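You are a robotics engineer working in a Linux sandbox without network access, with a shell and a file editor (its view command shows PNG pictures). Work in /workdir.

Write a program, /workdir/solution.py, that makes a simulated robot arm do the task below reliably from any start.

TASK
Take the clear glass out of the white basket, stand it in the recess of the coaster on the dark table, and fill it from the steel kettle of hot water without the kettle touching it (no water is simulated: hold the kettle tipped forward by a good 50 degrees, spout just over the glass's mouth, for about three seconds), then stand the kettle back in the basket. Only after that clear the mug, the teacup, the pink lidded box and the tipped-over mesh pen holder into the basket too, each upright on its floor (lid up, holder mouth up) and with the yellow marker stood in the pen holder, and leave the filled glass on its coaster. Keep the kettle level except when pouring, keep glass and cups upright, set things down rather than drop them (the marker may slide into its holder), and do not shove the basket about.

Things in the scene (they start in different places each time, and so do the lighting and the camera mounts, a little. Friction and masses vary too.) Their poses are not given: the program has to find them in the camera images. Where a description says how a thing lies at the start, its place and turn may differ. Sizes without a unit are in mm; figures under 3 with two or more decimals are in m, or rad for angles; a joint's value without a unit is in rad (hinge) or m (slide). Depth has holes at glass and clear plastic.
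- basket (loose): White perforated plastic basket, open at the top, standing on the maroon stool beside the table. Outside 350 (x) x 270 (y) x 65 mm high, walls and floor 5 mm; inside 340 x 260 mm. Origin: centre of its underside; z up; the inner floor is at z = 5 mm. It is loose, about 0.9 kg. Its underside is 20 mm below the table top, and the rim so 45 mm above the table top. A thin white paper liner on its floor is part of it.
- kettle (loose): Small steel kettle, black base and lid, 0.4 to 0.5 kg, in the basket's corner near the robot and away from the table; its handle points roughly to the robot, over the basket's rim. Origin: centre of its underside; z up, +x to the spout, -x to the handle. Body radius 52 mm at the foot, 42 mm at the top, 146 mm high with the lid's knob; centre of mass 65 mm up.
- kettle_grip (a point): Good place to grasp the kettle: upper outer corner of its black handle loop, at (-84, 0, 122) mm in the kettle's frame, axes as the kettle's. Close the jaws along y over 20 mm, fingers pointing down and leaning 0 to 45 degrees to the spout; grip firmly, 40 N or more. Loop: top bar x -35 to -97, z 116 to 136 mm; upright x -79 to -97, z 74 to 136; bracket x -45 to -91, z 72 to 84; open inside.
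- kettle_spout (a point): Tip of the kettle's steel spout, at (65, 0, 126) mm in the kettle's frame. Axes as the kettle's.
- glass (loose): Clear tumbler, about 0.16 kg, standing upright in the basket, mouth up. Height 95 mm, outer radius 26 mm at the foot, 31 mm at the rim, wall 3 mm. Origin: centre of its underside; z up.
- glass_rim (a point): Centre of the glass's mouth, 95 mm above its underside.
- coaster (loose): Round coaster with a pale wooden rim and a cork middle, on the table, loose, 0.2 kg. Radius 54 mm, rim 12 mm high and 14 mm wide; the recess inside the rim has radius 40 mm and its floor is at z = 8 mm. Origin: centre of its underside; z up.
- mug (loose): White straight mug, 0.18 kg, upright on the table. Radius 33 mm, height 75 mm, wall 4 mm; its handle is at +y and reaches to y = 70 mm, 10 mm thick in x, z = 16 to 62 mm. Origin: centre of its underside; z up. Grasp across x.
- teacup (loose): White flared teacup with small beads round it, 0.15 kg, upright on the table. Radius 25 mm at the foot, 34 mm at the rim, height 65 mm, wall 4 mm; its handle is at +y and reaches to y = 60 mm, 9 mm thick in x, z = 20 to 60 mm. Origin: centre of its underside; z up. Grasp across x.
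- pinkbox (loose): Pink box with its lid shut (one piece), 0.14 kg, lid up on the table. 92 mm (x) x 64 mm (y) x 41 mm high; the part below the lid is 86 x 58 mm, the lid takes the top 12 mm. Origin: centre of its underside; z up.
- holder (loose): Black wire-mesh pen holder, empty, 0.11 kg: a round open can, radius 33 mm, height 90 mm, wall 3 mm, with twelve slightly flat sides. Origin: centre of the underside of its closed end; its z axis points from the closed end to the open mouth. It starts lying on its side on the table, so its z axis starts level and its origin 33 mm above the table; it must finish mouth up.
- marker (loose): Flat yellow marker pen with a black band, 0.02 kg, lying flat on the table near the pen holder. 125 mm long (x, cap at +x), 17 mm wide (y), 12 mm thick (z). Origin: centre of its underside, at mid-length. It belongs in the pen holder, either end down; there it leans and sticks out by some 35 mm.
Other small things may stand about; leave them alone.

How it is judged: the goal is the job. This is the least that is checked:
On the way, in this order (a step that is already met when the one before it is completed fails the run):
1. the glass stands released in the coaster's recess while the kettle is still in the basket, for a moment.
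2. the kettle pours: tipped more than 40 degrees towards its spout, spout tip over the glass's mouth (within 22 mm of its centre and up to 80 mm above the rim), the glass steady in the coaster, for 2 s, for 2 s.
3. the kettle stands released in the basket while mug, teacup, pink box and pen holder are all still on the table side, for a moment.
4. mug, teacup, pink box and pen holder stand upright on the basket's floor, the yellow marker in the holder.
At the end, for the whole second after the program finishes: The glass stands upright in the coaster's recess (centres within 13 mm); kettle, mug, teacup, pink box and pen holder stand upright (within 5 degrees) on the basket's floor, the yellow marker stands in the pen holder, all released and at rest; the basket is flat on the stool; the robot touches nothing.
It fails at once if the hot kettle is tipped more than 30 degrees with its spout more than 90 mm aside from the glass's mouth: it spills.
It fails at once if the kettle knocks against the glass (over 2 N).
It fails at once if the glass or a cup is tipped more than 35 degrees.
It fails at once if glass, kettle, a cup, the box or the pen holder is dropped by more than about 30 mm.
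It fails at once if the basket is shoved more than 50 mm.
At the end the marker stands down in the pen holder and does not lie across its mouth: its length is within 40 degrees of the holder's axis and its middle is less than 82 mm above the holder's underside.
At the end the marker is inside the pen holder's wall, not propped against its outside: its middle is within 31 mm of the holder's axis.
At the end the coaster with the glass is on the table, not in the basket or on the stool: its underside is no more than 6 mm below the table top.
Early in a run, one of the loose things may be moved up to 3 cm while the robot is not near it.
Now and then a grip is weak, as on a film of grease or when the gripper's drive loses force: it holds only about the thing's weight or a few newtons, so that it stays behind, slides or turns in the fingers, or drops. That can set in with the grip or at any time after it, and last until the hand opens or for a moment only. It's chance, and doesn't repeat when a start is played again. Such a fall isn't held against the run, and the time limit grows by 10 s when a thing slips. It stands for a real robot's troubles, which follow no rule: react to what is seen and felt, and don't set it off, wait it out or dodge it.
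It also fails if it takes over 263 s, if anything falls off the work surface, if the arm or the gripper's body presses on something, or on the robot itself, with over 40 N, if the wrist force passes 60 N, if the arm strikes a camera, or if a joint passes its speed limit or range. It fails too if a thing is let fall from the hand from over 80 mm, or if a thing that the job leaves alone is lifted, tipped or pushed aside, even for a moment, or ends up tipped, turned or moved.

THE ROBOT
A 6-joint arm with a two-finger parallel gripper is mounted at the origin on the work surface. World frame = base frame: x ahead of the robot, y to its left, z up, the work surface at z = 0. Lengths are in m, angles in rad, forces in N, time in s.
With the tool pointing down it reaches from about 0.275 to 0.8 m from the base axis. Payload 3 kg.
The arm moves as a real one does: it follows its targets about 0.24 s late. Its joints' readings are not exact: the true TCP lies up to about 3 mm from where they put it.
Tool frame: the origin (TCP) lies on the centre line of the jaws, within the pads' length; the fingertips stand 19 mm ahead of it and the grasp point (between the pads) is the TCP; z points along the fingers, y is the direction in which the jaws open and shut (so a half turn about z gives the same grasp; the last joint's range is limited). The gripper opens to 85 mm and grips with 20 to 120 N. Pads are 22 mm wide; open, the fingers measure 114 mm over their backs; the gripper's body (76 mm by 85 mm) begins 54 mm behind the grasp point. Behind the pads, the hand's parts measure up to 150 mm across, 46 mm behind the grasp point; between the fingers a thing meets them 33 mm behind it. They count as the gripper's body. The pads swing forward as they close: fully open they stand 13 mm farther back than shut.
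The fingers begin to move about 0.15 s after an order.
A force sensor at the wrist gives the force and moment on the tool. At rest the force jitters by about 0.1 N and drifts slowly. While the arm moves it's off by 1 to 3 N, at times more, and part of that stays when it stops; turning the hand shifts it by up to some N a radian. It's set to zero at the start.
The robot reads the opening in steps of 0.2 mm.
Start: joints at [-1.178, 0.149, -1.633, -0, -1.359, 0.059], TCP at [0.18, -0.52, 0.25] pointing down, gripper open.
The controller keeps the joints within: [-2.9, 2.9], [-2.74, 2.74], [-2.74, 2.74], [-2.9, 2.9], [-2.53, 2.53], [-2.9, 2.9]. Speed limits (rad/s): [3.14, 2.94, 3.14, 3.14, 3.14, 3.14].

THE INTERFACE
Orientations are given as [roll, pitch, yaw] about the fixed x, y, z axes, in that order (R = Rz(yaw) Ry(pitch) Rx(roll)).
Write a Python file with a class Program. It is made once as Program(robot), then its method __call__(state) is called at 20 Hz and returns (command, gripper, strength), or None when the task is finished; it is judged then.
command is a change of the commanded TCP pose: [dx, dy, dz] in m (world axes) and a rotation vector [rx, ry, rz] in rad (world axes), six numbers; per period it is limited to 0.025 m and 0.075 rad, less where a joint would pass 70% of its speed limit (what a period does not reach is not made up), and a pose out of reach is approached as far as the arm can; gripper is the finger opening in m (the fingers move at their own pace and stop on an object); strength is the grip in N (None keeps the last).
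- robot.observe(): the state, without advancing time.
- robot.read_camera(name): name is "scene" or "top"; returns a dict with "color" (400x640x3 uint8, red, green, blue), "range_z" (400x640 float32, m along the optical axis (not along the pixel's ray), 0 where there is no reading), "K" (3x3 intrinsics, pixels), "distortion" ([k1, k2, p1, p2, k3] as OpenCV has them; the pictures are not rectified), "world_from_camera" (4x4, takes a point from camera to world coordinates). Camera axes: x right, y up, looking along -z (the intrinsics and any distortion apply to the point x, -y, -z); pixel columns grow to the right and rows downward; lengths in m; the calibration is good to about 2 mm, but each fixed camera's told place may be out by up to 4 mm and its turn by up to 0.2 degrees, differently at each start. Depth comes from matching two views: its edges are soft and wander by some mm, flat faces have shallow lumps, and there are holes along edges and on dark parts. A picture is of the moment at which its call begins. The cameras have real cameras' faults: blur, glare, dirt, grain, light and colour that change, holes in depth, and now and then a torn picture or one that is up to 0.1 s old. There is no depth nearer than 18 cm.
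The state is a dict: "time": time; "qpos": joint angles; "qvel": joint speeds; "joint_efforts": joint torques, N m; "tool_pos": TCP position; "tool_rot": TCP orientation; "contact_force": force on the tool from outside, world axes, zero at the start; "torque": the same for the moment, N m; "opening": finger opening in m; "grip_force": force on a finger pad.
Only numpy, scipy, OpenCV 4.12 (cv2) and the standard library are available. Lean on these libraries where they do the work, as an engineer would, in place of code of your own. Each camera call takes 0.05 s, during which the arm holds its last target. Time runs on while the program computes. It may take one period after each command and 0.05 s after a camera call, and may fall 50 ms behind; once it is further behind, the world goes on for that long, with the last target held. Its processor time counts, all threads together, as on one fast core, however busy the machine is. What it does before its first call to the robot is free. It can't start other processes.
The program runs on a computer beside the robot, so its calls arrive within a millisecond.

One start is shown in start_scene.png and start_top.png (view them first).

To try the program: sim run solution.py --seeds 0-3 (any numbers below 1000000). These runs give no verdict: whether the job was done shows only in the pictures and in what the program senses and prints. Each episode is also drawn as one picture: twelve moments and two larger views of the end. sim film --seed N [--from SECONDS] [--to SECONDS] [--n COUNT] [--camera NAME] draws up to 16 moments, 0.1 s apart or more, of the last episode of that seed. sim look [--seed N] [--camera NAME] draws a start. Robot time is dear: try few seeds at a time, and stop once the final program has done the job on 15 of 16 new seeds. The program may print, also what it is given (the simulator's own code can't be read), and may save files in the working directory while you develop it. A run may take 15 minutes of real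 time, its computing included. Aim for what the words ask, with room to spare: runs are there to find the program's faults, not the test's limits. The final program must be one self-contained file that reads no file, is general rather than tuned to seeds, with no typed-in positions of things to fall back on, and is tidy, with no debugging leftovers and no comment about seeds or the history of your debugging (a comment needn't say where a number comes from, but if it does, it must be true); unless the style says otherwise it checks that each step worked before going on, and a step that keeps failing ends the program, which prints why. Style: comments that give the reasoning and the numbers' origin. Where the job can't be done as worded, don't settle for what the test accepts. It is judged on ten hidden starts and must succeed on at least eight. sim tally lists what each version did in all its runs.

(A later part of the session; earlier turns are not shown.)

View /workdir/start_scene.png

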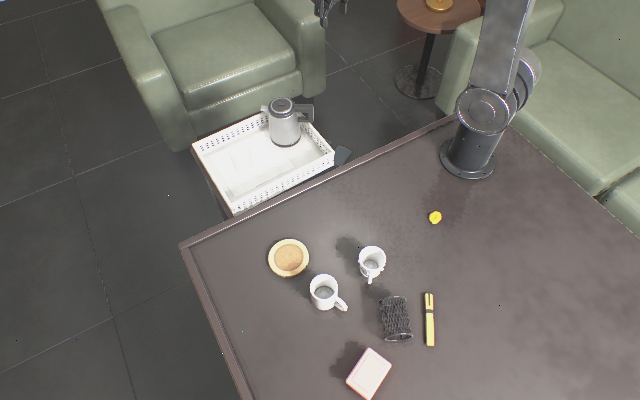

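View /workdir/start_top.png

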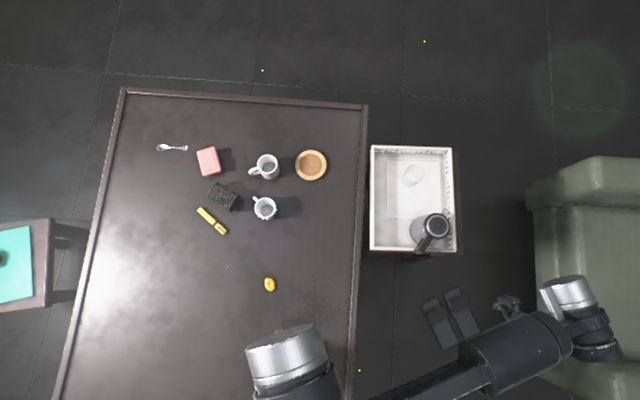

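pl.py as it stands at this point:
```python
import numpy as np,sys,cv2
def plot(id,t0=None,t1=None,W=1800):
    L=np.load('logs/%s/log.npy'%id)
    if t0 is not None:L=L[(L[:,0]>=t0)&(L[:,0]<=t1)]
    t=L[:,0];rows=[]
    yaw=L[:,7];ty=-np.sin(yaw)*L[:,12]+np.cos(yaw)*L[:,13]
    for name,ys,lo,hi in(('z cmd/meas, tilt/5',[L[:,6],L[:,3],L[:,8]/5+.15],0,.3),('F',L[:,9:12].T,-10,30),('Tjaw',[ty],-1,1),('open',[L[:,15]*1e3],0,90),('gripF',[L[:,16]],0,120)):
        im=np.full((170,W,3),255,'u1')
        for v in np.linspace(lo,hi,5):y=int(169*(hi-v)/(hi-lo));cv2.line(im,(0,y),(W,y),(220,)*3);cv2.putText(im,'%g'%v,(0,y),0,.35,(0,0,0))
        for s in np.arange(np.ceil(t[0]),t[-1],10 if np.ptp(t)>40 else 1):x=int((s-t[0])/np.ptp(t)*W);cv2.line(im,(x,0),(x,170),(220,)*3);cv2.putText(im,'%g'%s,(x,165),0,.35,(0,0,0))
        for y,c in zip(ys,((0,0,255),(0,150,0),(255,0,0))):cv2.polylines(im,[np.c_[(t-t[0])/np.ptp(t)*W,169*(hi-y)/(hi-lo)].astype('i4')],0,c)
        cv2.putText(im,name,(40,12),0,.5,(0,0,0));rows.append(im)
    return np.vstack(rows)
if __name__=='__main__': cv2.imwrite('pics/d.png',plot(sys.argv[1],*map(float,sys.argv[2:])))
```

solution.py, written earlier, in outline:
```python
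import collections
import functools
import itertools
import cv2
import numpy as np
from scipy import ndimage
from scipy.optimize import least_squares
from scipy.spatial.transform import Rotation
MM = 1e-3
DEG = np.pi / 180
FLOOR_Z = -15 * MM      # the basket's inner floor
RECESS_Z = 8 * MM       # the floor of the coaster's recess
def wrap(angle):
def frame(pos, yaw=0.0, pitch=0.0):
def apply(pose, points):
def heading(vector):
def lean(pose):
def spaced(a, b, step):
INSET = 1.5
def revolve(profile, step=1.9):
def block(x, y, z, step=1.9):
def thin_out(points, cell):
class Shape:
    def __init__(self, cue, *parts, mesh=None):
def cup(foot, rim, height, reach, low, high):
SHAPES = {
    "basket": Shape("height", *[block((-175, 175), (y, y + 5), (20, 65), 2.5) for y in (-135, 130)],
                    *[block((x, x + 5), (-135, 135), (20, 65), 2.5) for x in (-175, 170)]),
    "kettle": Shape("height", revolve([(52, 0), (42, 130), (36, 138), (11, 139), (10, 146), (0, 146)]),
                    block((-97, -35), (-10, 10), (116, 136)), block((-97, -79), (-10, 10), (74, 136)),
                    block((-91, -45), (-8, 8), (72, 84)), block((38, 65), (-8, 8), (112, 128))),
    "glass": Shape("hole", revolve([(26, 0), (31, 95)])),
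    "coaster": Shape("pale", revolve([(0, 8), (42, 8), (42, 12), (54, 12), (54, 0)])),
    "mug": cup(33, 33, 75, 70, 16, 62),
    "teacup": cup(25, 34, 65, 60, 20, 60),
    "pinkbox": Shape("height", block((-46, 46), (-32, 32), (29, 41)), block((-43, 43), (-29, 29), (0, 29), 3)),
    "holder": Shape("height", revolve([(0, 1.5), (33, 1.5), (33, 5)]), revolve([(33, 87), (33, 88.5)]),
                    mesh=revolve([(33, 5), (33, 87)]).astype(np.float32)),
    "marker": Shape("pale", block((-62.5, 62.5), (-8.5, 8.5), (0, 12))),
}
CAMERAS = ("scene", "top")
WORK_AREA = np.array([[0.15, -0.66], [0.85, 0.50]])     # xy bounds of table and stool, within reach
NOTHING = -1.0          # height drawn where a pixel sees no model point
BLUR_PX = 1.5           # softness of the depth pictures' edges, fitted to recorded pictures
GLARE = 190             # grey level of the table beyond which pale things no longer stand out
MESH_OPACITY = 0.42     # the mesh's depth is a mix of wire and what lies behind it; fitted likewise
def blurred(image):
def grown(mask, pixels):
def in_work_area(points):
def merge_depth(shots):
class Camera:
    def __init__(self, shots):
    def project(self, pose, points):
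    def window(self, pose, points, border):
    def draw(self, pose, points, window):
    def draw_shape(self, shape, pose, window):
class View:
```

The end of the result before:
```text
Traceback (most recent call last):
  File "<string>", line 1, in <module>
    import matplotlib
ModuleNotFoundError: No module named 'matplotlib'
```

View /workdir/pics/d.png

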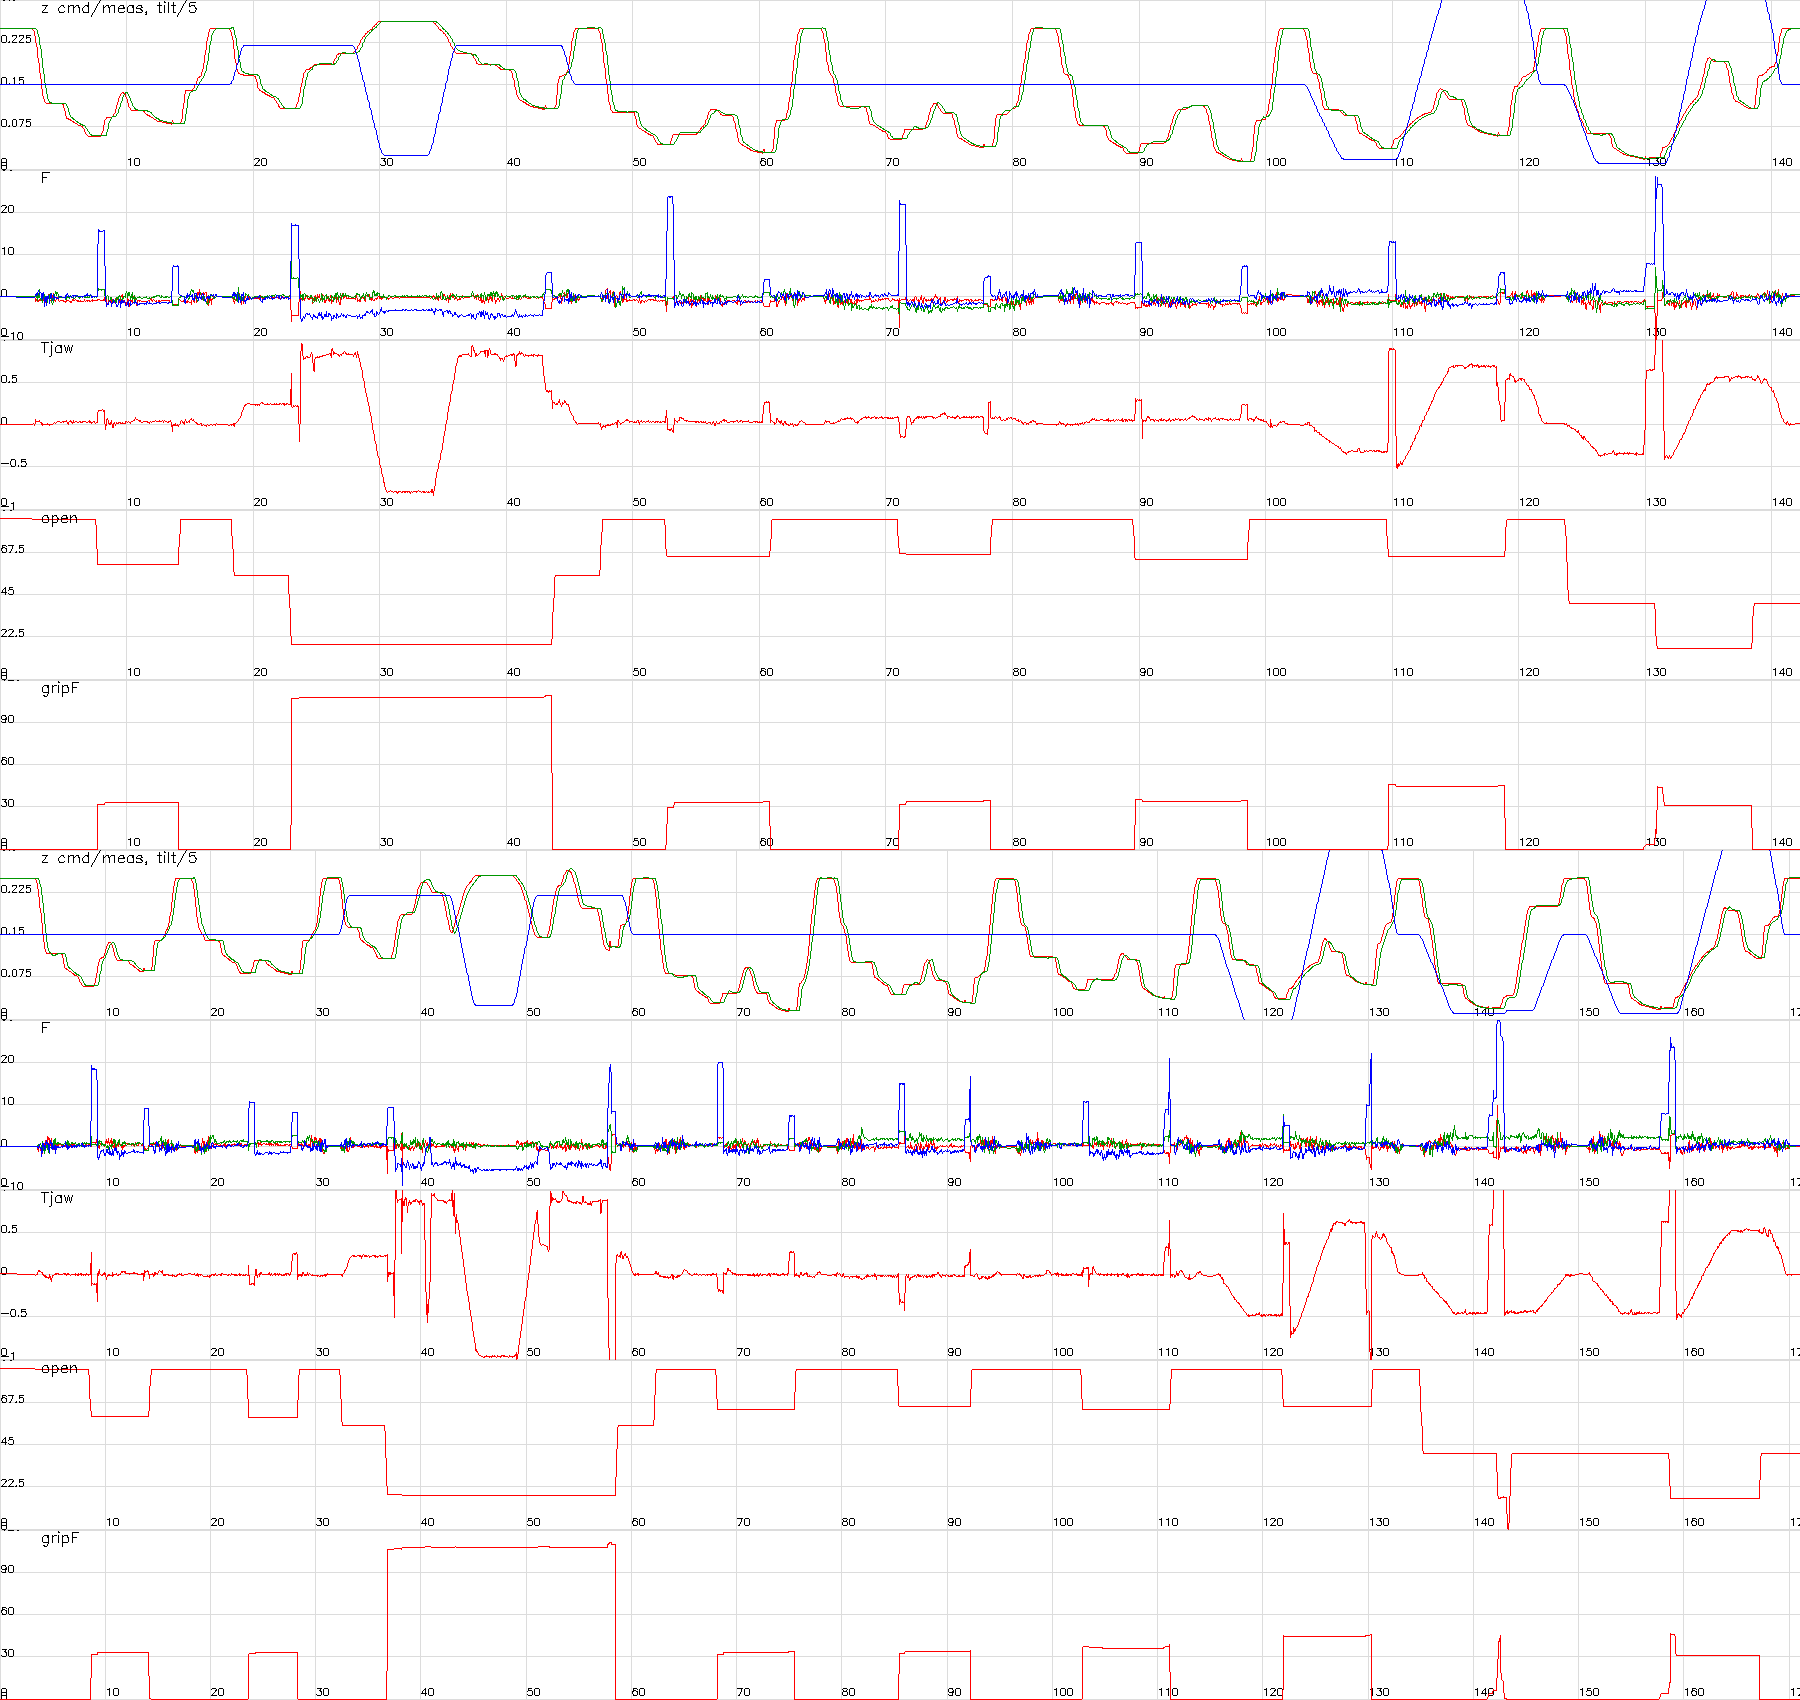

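```bash
cd /workdir; python3 -c "
from pl import *
cv2.imwrite('pics/d.png',np.vstack([plot('729461_222046',36,44),plot('729461_222046',139,145)]))
np.set_printoptions(precision=4,suppress=True,linewidth=200)
L=np.load('logs/729461_222046/log.npy')
for a,b in((37.2,38.4),(141,143.3),(13.2,14.2)):
  for l in L[(L[:,0]>a)&(L[:,0]<b)]:print(l[[0,3,6]],l[9:15].round(2),l[15:17])
"; sim film --seed 1 --from 37.4 --to 41.2 --n 12
```

View /workdir/pics/d.png

```text
[37.2167  0.1079  0.111 ] [-0.86  2.06  9.23  0.19 -0.14  0.13] [  0.0181 106.2842]
[37.2667  0.1079  0.1137] [-0.99  2.17  9.32  0.19 -0.14  0.12] [  0.0181 106.2845]
[37.3167  0.1079  0.117 ] [-0.96  2.16  9.32  0.19 -0.14  0.12] [  0.0181 106.2847]
[37.3667  0.1079  0.121 ] [-0.87  2.2   9.36  0.19 -0.14  0.13] [  0.0181 106.2857]
[37.4167  0.1079  0.1257] [-0.77  2.09  9.35  0.19 -0.15  0.13] [  0.0181 106.2857]
[37.4667  0.1078  0.131 ] [ 2.54 -0.47  2.95 -0.18 -0.51  0.09] [  0.0181 106.5248]
[37.5167  0.1081  0.137 ] [ 1.48  0.03 -1.64  0.08 -0.05  0.03] [  0.0181 106.662 ]
[37.5667  0.1093  0.143 ] [ 0.83  0.6  -2.83  0.24  0.23 -0.  ] [  0.0181 106.6798]
[37.6167  0.112   0.149 ] [-0.46  2.05 -5.77  0.8   0.96 -0.  ] [  0.0181 106.7564]
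[37.6667  0.1169  0.155 ] [-0.43  1.48 -5.49  0.71  0.84  0.  ] [  0.0181 106.7997]
[37.7167  0.1234  0.161 ] [ 0.49  1.44 -5.29  0.62  0.72  0.01] [  0.0181 106.8021]
[37.7667  0.1307  0.1663] [ 0.52  0.6  -4.92  0.55  0.66  0.01] [  0.0181 106.7673]
[37.8167  0.138   0.171 ] [ 0.23  0.48 -3.95  0.55  0.65  0.01] [  0.0181 106.8063]
[37.8667  0.1448  0.175 ] [ 0.47 -0.07 -3.92  0.57  0.66  0.01] [  0.0181 106.8155]
[37.9167  0.1511  0.1783] [ 0.11  0.61 -4.15  0.58  0.68  0.01] [  0.0181 106.8172]
[37.9667  0.157   0.181 ] [ 0.17  0.6  -4.16  0.58  0.67  0.  ] [  0.0181 106.8167]
[38.0167  0.1625  0.183 ] [-0.19  0.77 -4.13  0.58  0.68  0.01] [  0.0181 106.8183]
[38.0667  0.1674  0.1843] [-0.66  1.14 -4.71  0.58  0.68  0.  ] [  0.0181 106.82  ]
[38.1167  0.1717  0.185 ] [-0.87  0.97 -3.77  0.59  0.68  0.01] [  0.0181 106.821 ]
[38.1667  0.1756  0.185 ] [ 3.2   2.06 -2.69  0.59 -0.16  0.37] [  0.0181 106.1403]
[38.2167  0.1787  0.185 ] [-4.38  3.49 -9.2   1.84  2.5  -0.11] [  0.0179 107.62  ]
[38.2667  0.1802  0.185 ] [ 0.52  0.95 -4.71  0.52  0.6   0.02] [  0.0179 107.5768]
[38.3167  0.1818  0.185 ] [-0.31  0.45 -4.16  0.55  0.67  0.01] [  0.0179 107.5387]
[38.3667  0.1832  0.185 ] [ 0.37  0.16 -3.77  0.52  0.64  0.  ] [  0.0179 107.544 ]
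[141.025    0.0201   0.0207] [-0.57  2.12 -0.36  0.45 -0.05  0.02] [0.04 0.  ]
[141.075    0.0199   0.0205] [-0.7   2.13 -0.15  0.45 -0.05  0.02] [0.04 0.  ]
[141.125    0.0196   0.0202] [-0.71  2.16 -0.29  0.46 -0.05  0.01] [0.04 0.  ]
[141.175    0.0194   0.02  ] [-0.52  2.15 -0.24  0.45 -0.05  0.01] [0.04 0.  ]
[141.225    0.0191   0.0197] [-0.65  2.23 -0.33  0.46 -0.05  0.02] [0.04 0.  ]
[141.275    0.0189   0.0195] [-0.64  2.33 -0.28  0.46 -0.06  0.03] [0.04 0.  ]
[141.325    0.0186   0.0192] [-0.58  2.24  0.06  0.42 -0.03  0.02] [0.04   0.1391]
[141.375    0.0185   0.019 ] [-0.6   2.53  2.35  0.21  0.06  0.01] [0.04   1.3105]
[141.425    0.0184   0.0224] [-0.93  2.17  4.09 -0.04  0.17 -0.02] [0.04   2.1148]
[141.475    0.0184   0.0224] [-1.17  1.87  6.16 -0.31  0.28 -0.05] [0.04   3.1654]
[141.525    0.0183   0.0184] [-1.59  1.62  7.69 -0.54  0.37 -0.07] [0.04  3.978]
[141.575    0.0183   0.0184] [-1.54  1.4   7.47 -0.53  0.37 -0.09] [0.04   3.8696]
[141.625    0.0183   0.0184] [-1.61  1.43  7.42 -0.53  0.38 -0.07] [0.04  3.853]
[141.675    0.0183   0.0184] [-1.57  1.38  7.45 -0.53  0.36 -0.07] [0.04   3.8549]
[141.725    0.0183   0.0184] [-1.59  1.45  7.45 -0.54  0.37 -0.08] [0.04   3.8572]
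[141.775    0.0183   0.0204] [-1.55  1.37  7.48 -0.53  0.38 -0.08] [0.04   3.8583]
[141.825    0.0183   0.0204] [-1.58  1.47  7.78 -0.54  0.39 -0.08] [0.04   3.9315]
[141.875    0.0182   0.0204] [-1.18  3.35 13.38 -0.9   0.45 -0.07] [0.04  6.878]
[141.925    0.0182   0.0204] [-2.63 -0.02 11.51 -1.22  0.63 -0.18] [0.04  5.825]
[141.975    0.0182   0.0204] [-2.64 -0.04 11.48 -1.22  0.63 -0.17] [0.04   5.8715]
[142.025    0.0183   0.0204] [-2.66 -0.04 11.52 -1.22  0.63 -0.17] [0.04   5.8772]
[142.075    0.0182   0.0204] [-2.65 -0.11 11.5  -1.21  0.64 -0.17] [0.04  5.878]
[142.125    0.0182   0.0204] [-2.58 -0.01 11.55 -1.21  0.64 -0.18] [0.04   5.8758]
[142.175    0.0182   0.0204] [-2.67  0.   11.54 -1.21  0.63 -0.17] [0.04   5.8758]
[142.225    0.0185   0.0204] [ 2.98  4.67 28.05 -2.41  0.27  0.21] [ 0.0344 13.9817]
[142.275    0.0189   0.0204] [ 9.85  5.28 31.17 -2.86 -1.01  1.14] [ 0.027  15.7364]
[142.325    0.0192   0.0204] [ 7.42  6.78 30.42 -2.39 -0.34  0.53] [ 0.0195 15.1034]
[142.375    0.0194   0.0204] [-3.05  5.91 30.44 -2.55  0.92 -0.34] [ 0.016  40.6886]
[142.425    0.0194   0.0204] [-2.5   5.52 29.78 -2.54  0.84 -0.28] [ 0.016  40.6515]
[142.475    0.0194   0.0204] [-2.45  5.38 29.9  -2.56  0.81 -0.26] [ 0.016  40.6855]
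[142.525    0.0194   0.0204] [-2.37  5.37 29.87 -2.57  0.79 -0.25] [ 0.016 40.695]
[142.575    0.0194   0.0204] [-0.28  1.88 29.48 -3.06  0.46  0.08] [ 0.016  45.3123]
[142.625    0.0194   0.0219] [-0.45  1.73 26.66 -2.75  0.46  0.02] [ 0.0168 23.1354]
[142.675    0.0193   0.0249] [-0.52  1.74 26.   -2.66  0.44  0.03] [ 0.017  14.5401]
[142.725    0.0193   0.0294] [-0.46  1.7  25.91 -2.67  0.43  0.04] [ 0.017 13.469]
[142.775    0.0193   0.0341] [-0.45  1.7  25.96 -2.65  0.44  0.04] [ 0.017  13.4576]
[142.825    0.0194   0.0372] [ 0.05  2.75 24.31 -2.33  0.34  0.08] [ 0.017  12.5988]
[142.875    0.0195   0.0388] [-0.3   2.35 16.46 -1.47  0.22  0.07] [0.0172 8.7008]
[142.925    0.0199   0.039 ] [-0.53  2.08 -0.08  0.38 -0.02  0.01] [0.017  0.5246]
[142.975    0.0212   0.039 ] [-0.22  2.21 -0.92  0.49 -0.05  0.02] [0.017 0.194]
[143.025    0.024    0.0392] [-0.21  2.19 -1.34  0.47 -0.05  0.03] [0.017  0.2034]
[143.075    0.0277   0.0396] [-0.86  1.99 -0.92  0.46 -0.04  0.01] [0.017  0.3566]
[143.125    0.0309   0.0402] [-1.06  2.44 -0.15  0.44 -0.04  0.  ] [0.0168 0.5084]
[143.175    0.0332   0.041 ] [-0.62  2.37 -0.25  0.44 -0.05  0.01] [0.0124 0.    ]
[143.225    0.0346   0.041 ] [-0.65  2.09 -0.61  0.43 -0.03  0.02] [0.0042 0.    ]
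[143.275    0.0357   0.041 ] [-1.12  2.27 -0.63  0.47 -0.01 -0.01] [0.0002 0.    ]
[13.25    0.0904  0.0858] [ 0.75  1.03 -1.25  0.01 -0.    0.01] [ 0.0598 32.7285]
[13.3     0.0897  0.0851] [ 0.67  1.04 -1.24  0.01 -0.01  0.01] [ 0.0598 32.7282]
[13.35   0.089  0.085] [ 0.72  0.71 -1.42  0.02 -0.    0.01] [ 0.0598 32.7281]
[13.4     0.0883  0.0848] [ 0.5   0.58 -1.35  0.   -0.    0.01] [ 0.0598 32.7284]
[13.45    0.0876  0.0845] [ 0.41  0.43 -1.29  0.    0.01  0.01] [ 0.0598 32.7284]
[13.5     0.0869  0.0843] [ 0.34  0.82 -1.34  0.   -0.01  0.03] [ 0.0598 32.7287]
[13.55    0.0864  0.084 ] [ 0.51  0.85 -1.26  0.01  0.    0.02] [ 0.0598 32.7282]
[13.6     0.086   0.0838] [ 0.48  0.57 -1.48  0.01  0.    0.01] [ 0.0598 32.7286]
[13.65    0.0858  0.0898] [ 0.73 -0.24  4.16 -0.11 -0.02  0.01] [ 0.0598 32.9398]
[13.7     0.0857  0.0898] [-0.39 -0.87  8.47 -0.2   0.11  0.01] [ 0.0598 33.0984]
[13.75    0.0857  0.0858] [-0.55 -0.86  9.17 -0.2   0.16  0.02] [ 0.0598 33.112 ]
[13.8     0.0857  0.0858] [-0.53 -0.8   9.16 -0.21  0.14  0.02] [ 0.0598 33.1122]
[13.85    0.0857  0.0858] [-0.55 -0.82  9.08 -0.21  0.14 -0.  ] [ 0.0598 33.1119]
[13.9     0.0857  0.0858] [-0.53 -0.78  9.12 -0.2   0.15  0.02] [ 0.0598 33.1116]
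[13.95    0.0857  0.0858] [-0.56 -0.86  9.14 -0.21  0.15  0.01] [ 0.0598 33.1121]
[14.      0.0857  0.0858] [-0.49 -0.82  9.13 -0.2   0.15  0.02] [ 0.0598 33.1121]
[14.05    0.0857  0.0858] [-0.49 -0.78  9.07 -0.2   0.15  0.01] [ 0.0598 33.1121]
[14.1     0.0857  0.0858] [-0.64 -0.77  9.12 -0.21  0.15  0.01] [ 0.0598 33.1121]
[14.15    0.0857  0.0858] [-0.5  -0.84  9.08 -0.21  0.15  0.01] [ 0.0598 33.1121]
picture: /workdir/pics/part_0_1.png
```

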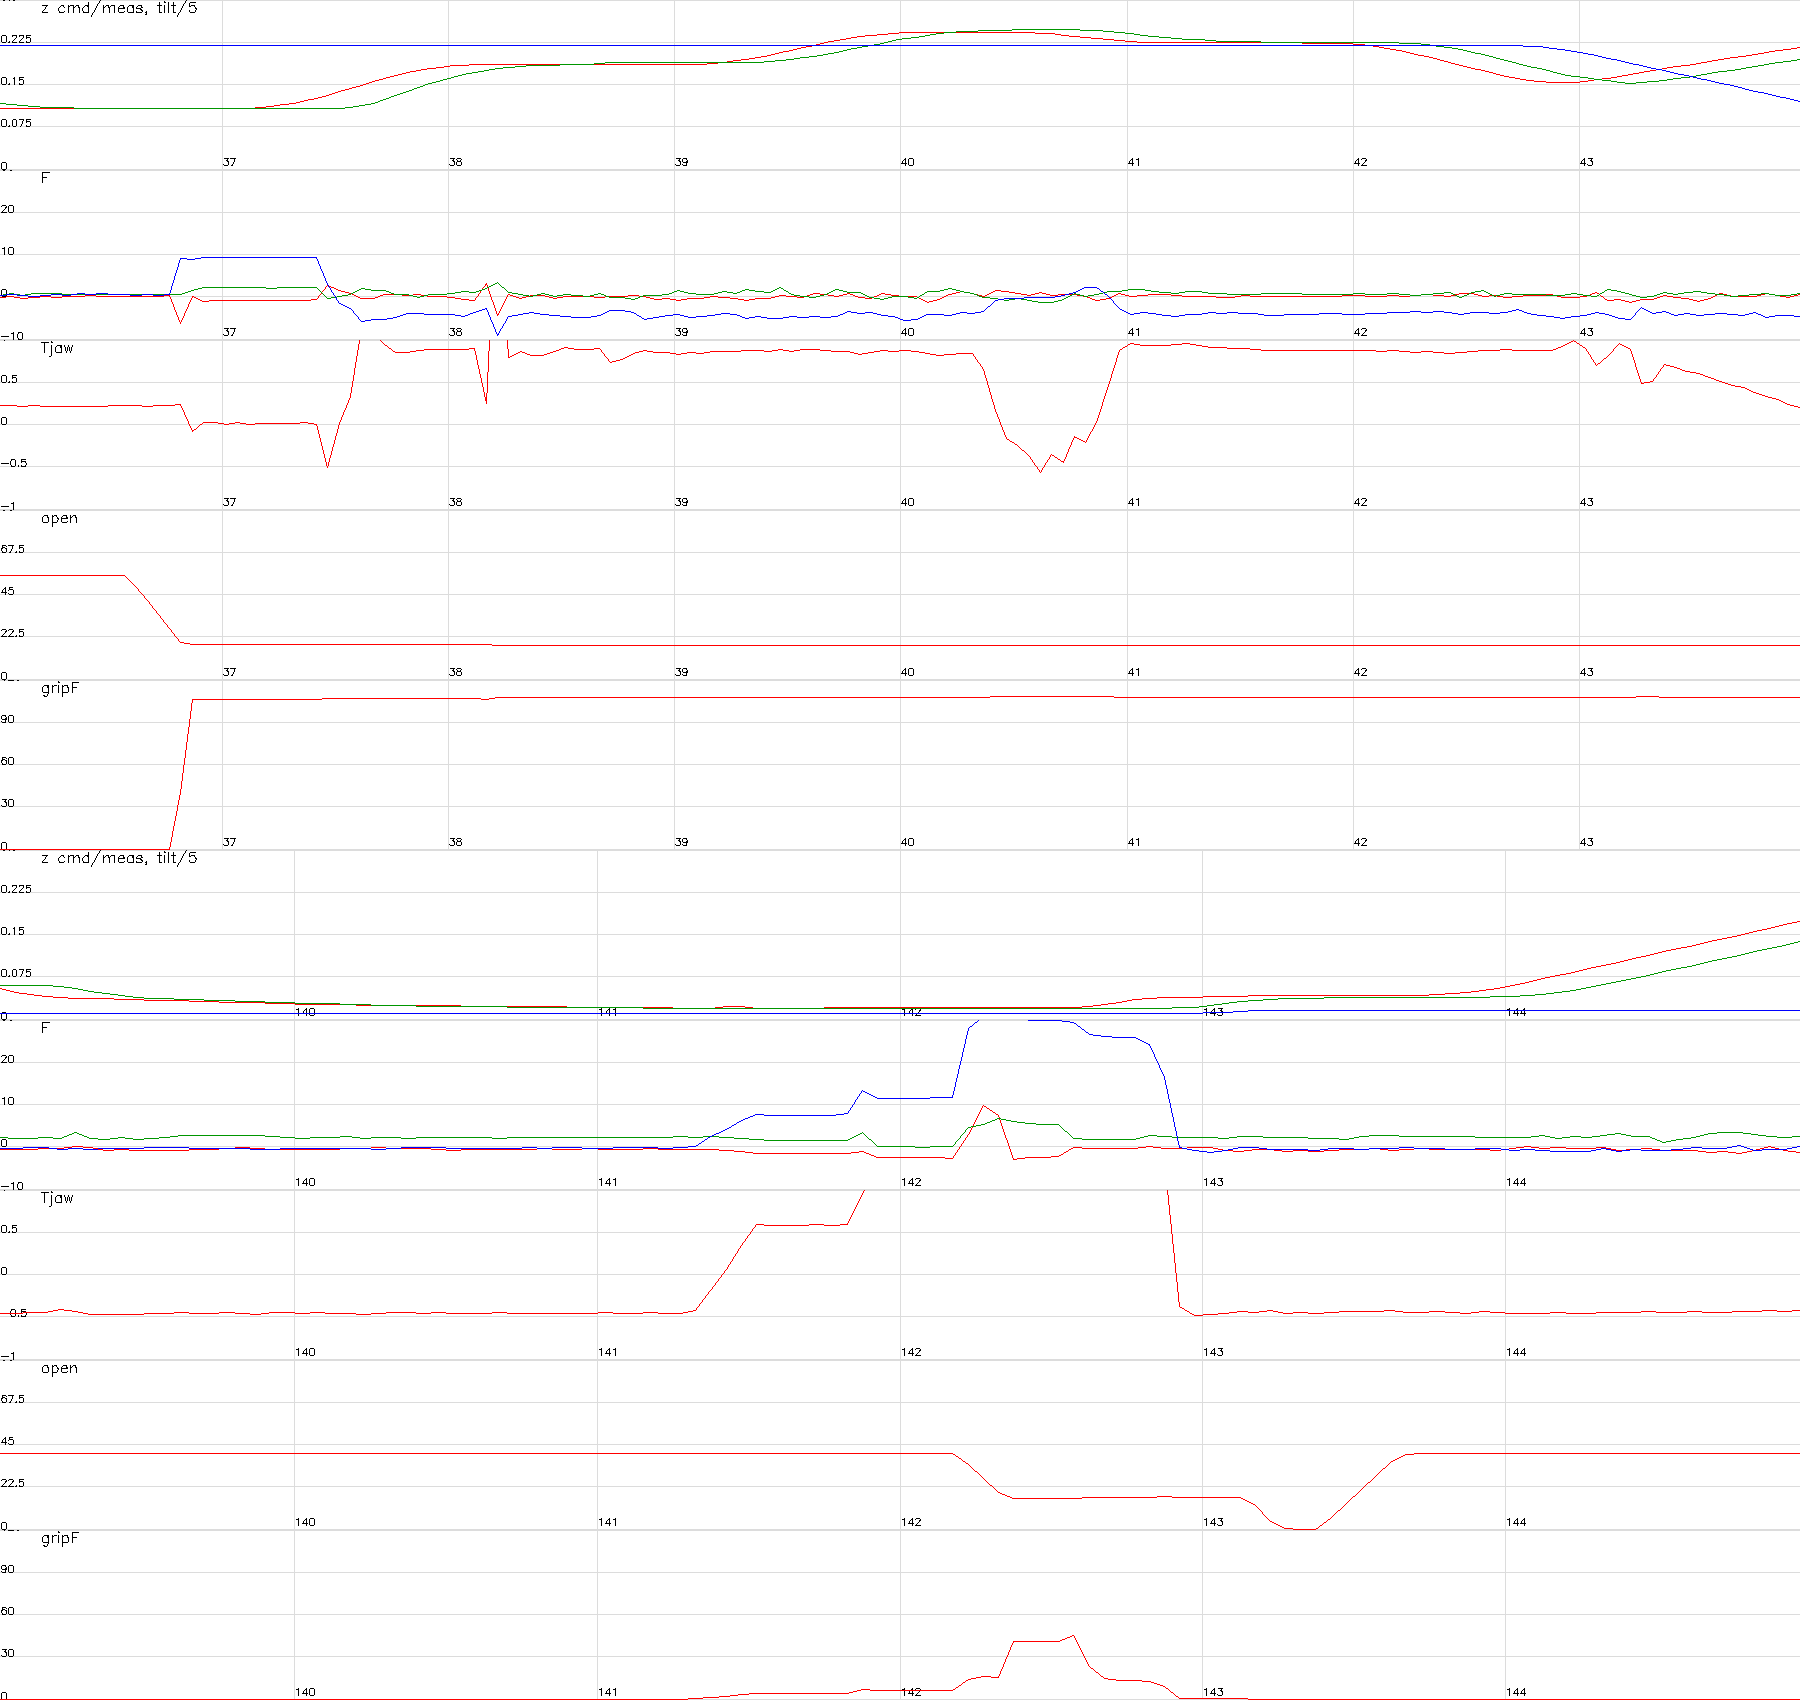

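```bash
cd /workdir; cat > lg.py <<'E'
import os;os.environ['OPENBLAS_NUM_THREADS']='1'
import pickle,glob,sys,numpy as np,cv2
import solution as S
from solution import *
np.set_printoptions(precision=3,suppress=True,linewidth=200)
def load(id):
    ps=[pickle.load(open(f,'rb')) for f in sorted(glob.glob('logs/%s/p*.pkl'%id))]
    cams={p['cam']:Camera([p['shot']]) for p in ps[:2]}
    for p in ps[2:]: cams[p['cam']].pose=p['camera'][0]
    return ps,cams
def handof(st):
    h=frame(st['tool_pos']);h[:3,:3]=Rotation.from_euler('xyz',st['tool_rot']).as_matrix()*[1,-1,-1];return h
col=lambda h:cv2.applyColorMap(np.clip(h/.25*255,0,255).astype('u1'),cv2.COLORMAP_TURBO)
if __name__=='__main__':
  T=[]
  for id in sys.argv[1:]:
    ps,cams=load(id)
    for p in ps:
      if p['hold'] and p['cam']=='scene':
        n,rel=p['hold'];h=handof(p['state']);cam=cams['scene'];v=View(cam,[p['shot']],(h,hand_points(round(p['state']['opening'],3),2)))
        u,vv,_=cam.project(h,np.array([[0,0,-.02]]));u,vv=int(u[0]),max(int(vv[0]),50);win=(slice(vv-50,vv+50),slice(u-50,u+50))
        a=col(v.cues['height'][win]);a[~v.valid[win]]=255
        hd=cam.draw(*v.hand,win);th=cam.draw(h@rel,SHAPES[n].points,win);b=col(np.maximum(th,v.scenery({k:q for k,q in p['poses'].items() if k!=n},win)));b[hd>th]=128
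        T.append(np.hstack([p['shot']['color'][win][...,::-1],a,b]))
  T+=[T[0]*0]*(-len(T)%3)
  cv2.imwrite('pics/d.png',cv2.resize(np.vstack([np.hstack(T[i:i+3]) for i in range(0,len(T),3)]),None,fx=2.2,fy=2.2,interpolation=1))
E
python3 lg.py 727533_222046 729461_222046
```

View /workdir/pics/d.png

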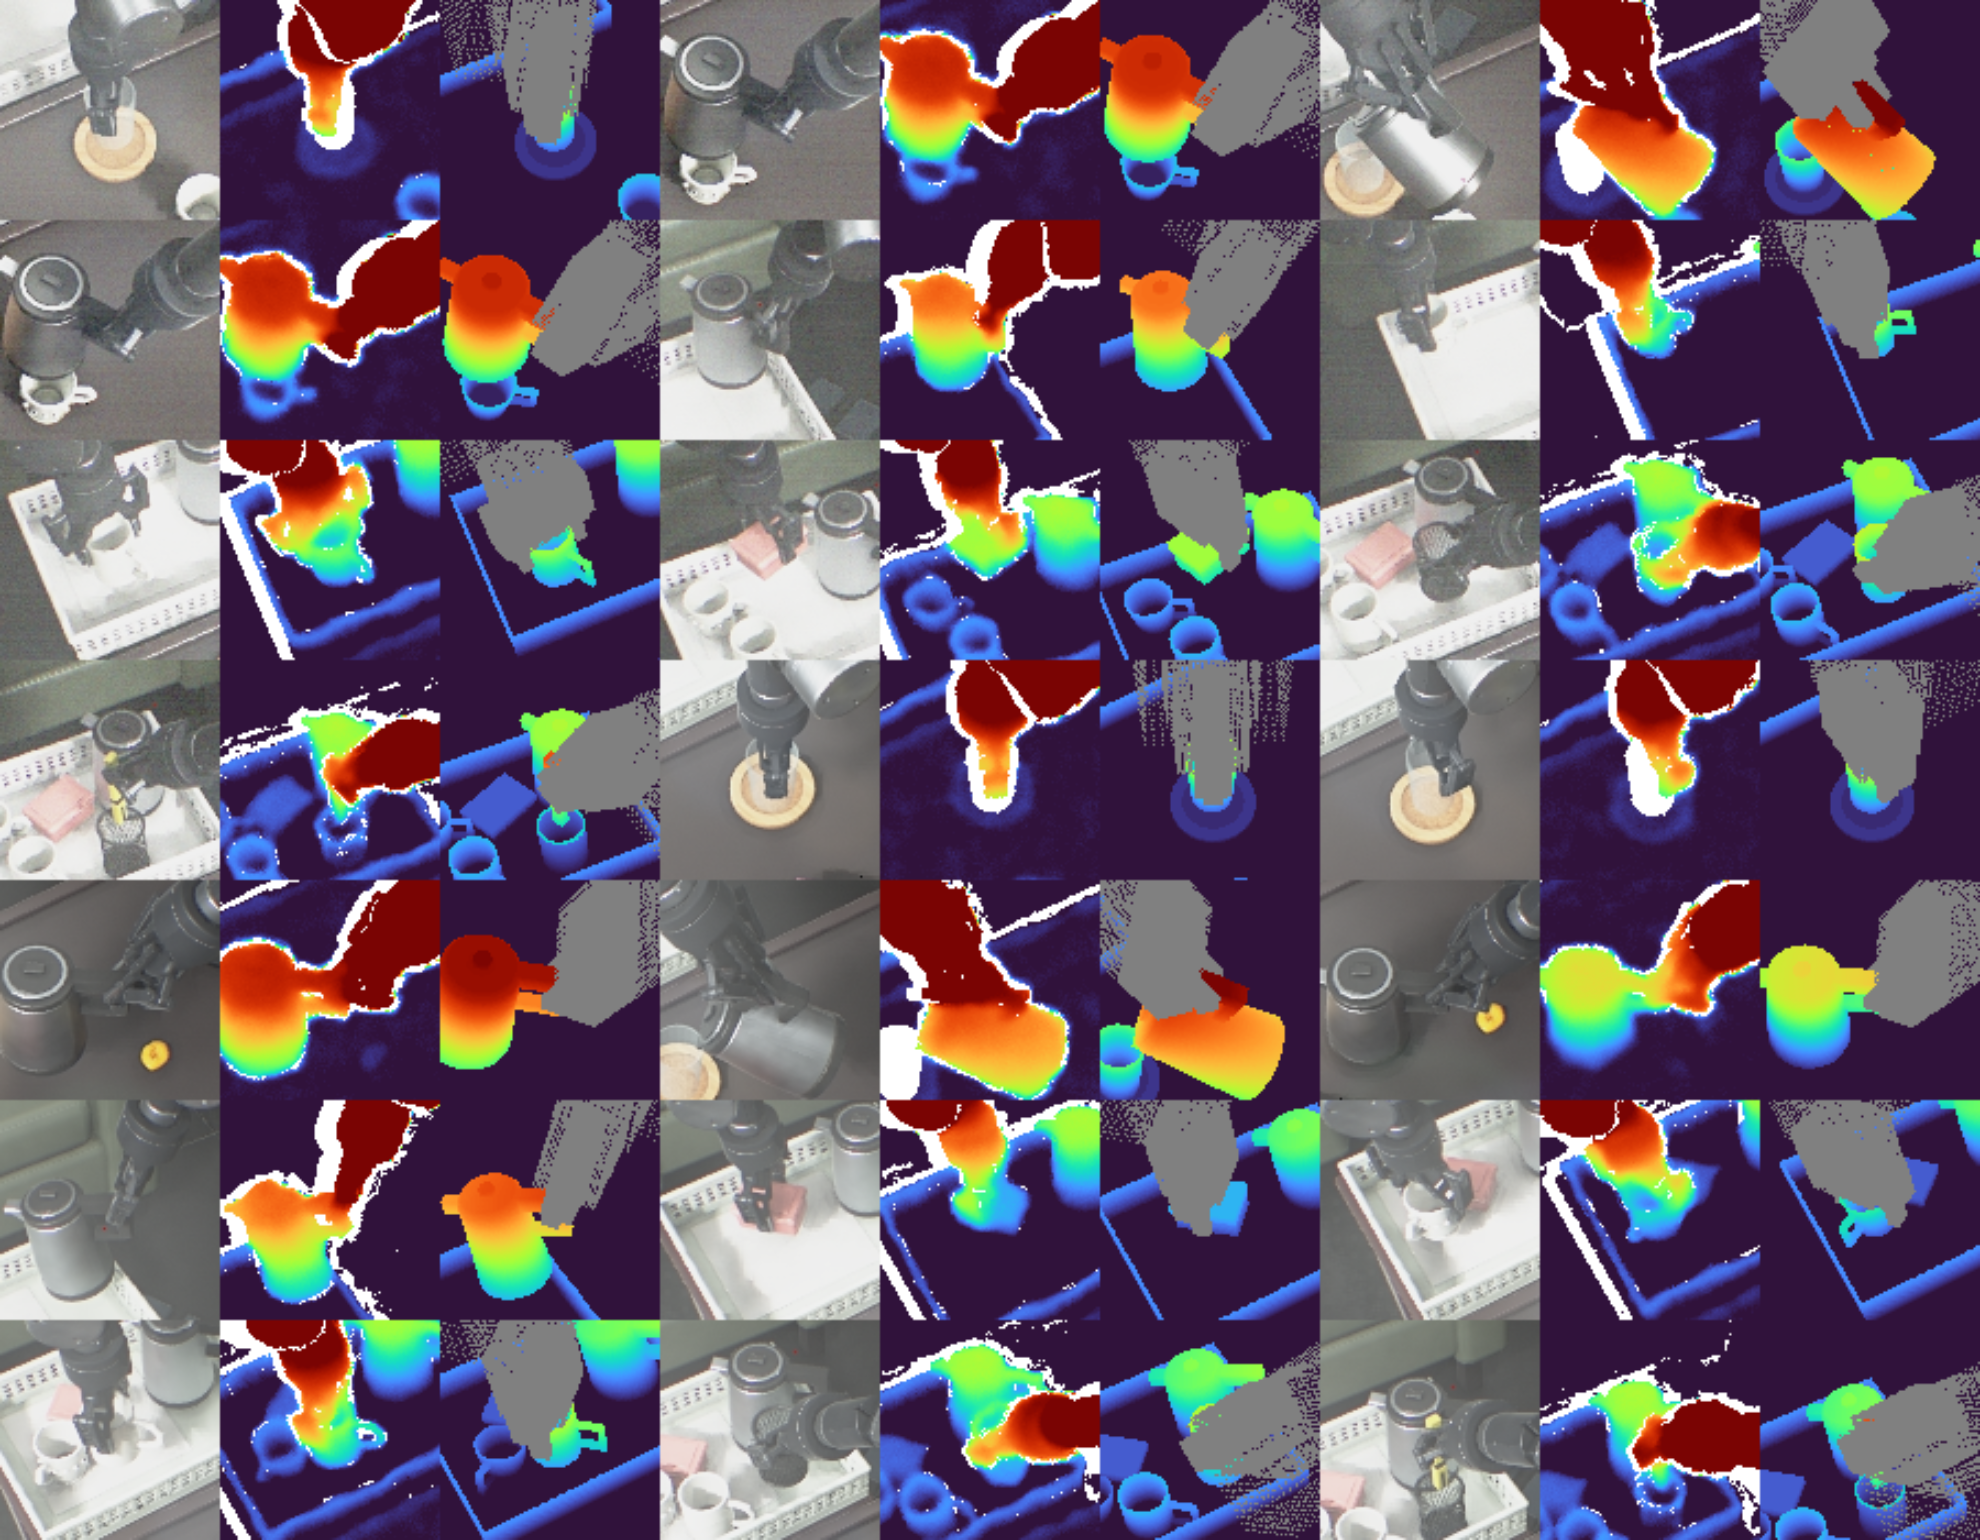

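```bash
cd /workdir; cat > jn.py <<'E'
import numpy as np,sys
for id in sys.argv[1:]:
    L=np.load('logs/%s/log.npy'%id);F=L[:,9:12];T=L[:,12:15]
    held=(L[:,17]==0)&(L[:,16]>10);e=np.flatnonzero(np.diff(held.astype(int)))
    for a,b in zip(e[::2],e[1::2]):
        i=np.arange(a+30,b-25)
        if len(i)<5:continue
        dF=np.array([np.linalg.norm(F[k]-np.median(F[k-6:k],0)) for k in i]);dT=np.linalg.norm(T[i]-T[i-1],axis=1)
        print('%.0f-%.0f'%(L[a,0],L[b,0]),'open %.1f ptp %.1f'%(L[i[0],15]*1e3,np.ptp(L[i,15])*1e3),'gf %.1f %.1f'%(L[i,16].min(),L[i,16].max()),'dF',np.sort(dF)[-3:].round(1),'%.1f'%L[i[dF.argmax()],0],'dT',np.sort(dT)[-3:].round(2),'%.1f'%L[i[dT.argmax()],0])
E
python3 jn.py 727533_222046 729461_222046
cat > t5.py <<'E'
from lg import *
T=[]
for id in sys.argv[1:]:
  ps,cams=load(id);looks=[(a,b) for a,b in zip(ps,ps[1:]) if b['cam']=='top']
  for a,b in looks[-2:]:
    V=[View(cams[p['cam']],[p['shot']]) for p in(a,b)];P={k:v for k,v in a['poses'].items() if k!='marker'}
    for n in P:
      m=Match(n,P[n],V,P);p=m.refine(P[n]);print(n,'%.2f %.1f'%(m.judge(p)[1],np.linalg.norm((p-P[n])[:3,3])*1e3),end='; ')
    print()
    r=[]
    for v,s in zip(V,(a,b)):
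      u,vv,_=v.camera.project(P['holder'],np.array([[0,0,.06]]));u,vv=int(u[0]),int(vv[0]);win=(slice(vv-35,vv+35),slice(u-35,u+35))
      r+=[s['shot']['color'][win][...,::-1],col(v.cues['height'][win]*2),col(2*blurred(np.maximum(v.scenery(P,win),0))),col(v.yellow[win]/5)]
    T.append(np.hstack(r))
cv2.imwrite('pics/d.png',cv2.resize(np.vstack(T),None,fx=3.2,fy=3.2,interpolation=1))
E
python3 t5.py 727533_222046 729461_222046
```

View /workdir/pics/d.png

```text
8-14 open 61.0 ptp 0.0 gf 32.9 32.9 dF [1.6 1.6 1.8] 9.6 dT [0.03 0.03 0.03] 9.2
23-43 open 18.3 ptp 0.0 gf 107.4 107.6 dF [1.8 1.8 1.8] 29.5 dT [0.14 0.15 0.2 ] 24.8
53-61 open 65.0 ptp 0.0 gf 33.3 33.3 dF [1.7 1.8 1.9] 54.7 dT [0.03 0.04 0.04] 56.6
71-78 open 66.4 ptp 0.0 gf 34.0 34.0 dF [1.8 1.8 1.9] 72.8 dT [0.03 0.03 0.04] 75.6
90-98 open 63.5 ptp 0.0 gf 33.8 33.8 dF [2.  2.1 2.3] 92.5 dT [0.04 0.05 0.05] 95.5
110-119 open 65.2 ptp 0.0 gf 44.4 44.5 dF [1.9 2.  2.1] 114.0 dT [0.04 0.05 0.06] 114.3
131-138 open 16.0 ptp 0.0 gf 30.8 30.8 dF [2.  2.  2.4] 134.1 dT [0.04 0.05 0.06] 134.8
9-14 open 59.8 ptp 0.0 gf 32.7 32.7 dF [1.8 1.8 1.9] 10.8 dT [0.03 0.04 0.07] 10.1
24-28 open 59.6 ptp 0.0 gf 32.7 32.7 dF [0.5 0.5 0.5] 26.1 dT [0.03 0.03 0.03] 25.6
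37-58 open 17.9 ptp 0.0 gf 107.5 108.5 dF [4.3 4.4 5. ] 41.0 dT [0.45 0.49 2.32] 38.3
68-75 open 63.5 ptp 0.0 gf 33.1 33.1 dF [1.8 1.9 1.9] 71.0 dT [0.03 0.03 0.03] 72.6
85-92 open 65.0 ptp 0.0 gf 33.6 33.6 dF [1.7 1.7 1.7] 88.0 dT [0.03 0.04 0.05] 88.6
103-111 open 63.9 ptp 0.0 gf 36.2 36.2 dF [1.8 1.9 2.2] 106.5 dT [0.03 0.04 0.05] 107.2
122-130 open 65.2 ptp 0.0 gf 44.3 44.5 dF [2.1 2.2 2.2] 123.7 dT [0.04 0.05 0.07] 126.4
159-167 open 16.0 ptp 0.0 gf 30.8 30.8 dF [2.2 2.3 2.4] 162.2 dT [0.04 0.04 0.05] 163.3
basket 0.74 0.7; kettle 0.96 0.4; teacup 0.85 0.2; holder 0.83 3.1; glass 0.99 0.0; coaster 0.95 0.1; mug 0.86 0.0; pinkbox 0.88 0.0; 
basket 0.74 0.9; kettle 0.95 0.4; teacup 0.85 0.0; holder 0.61 0.8; glass 0.99 0.0; coaster 0.95 0.1; mug 0.88 0.0; pinkbox 0.87 0.0; 
basket 0.79 0.4; kettle 0.87 0.4; mug 0.84 0.3; teacup 0.74 0.0; pinkbox 0.81 1.1; glass 0.99 0.1; coaster 0.95 0.0; holder 0.71 0.7; 
basket 0.76 0.7; kettle 0.87 0.0; mug 0.83 0.0; teacup 0.73 0.0; pinkbox 0.81 0.0; glass 0.99 0.0; coaster 0.95 0.0; holder 0.58 1.2;
```

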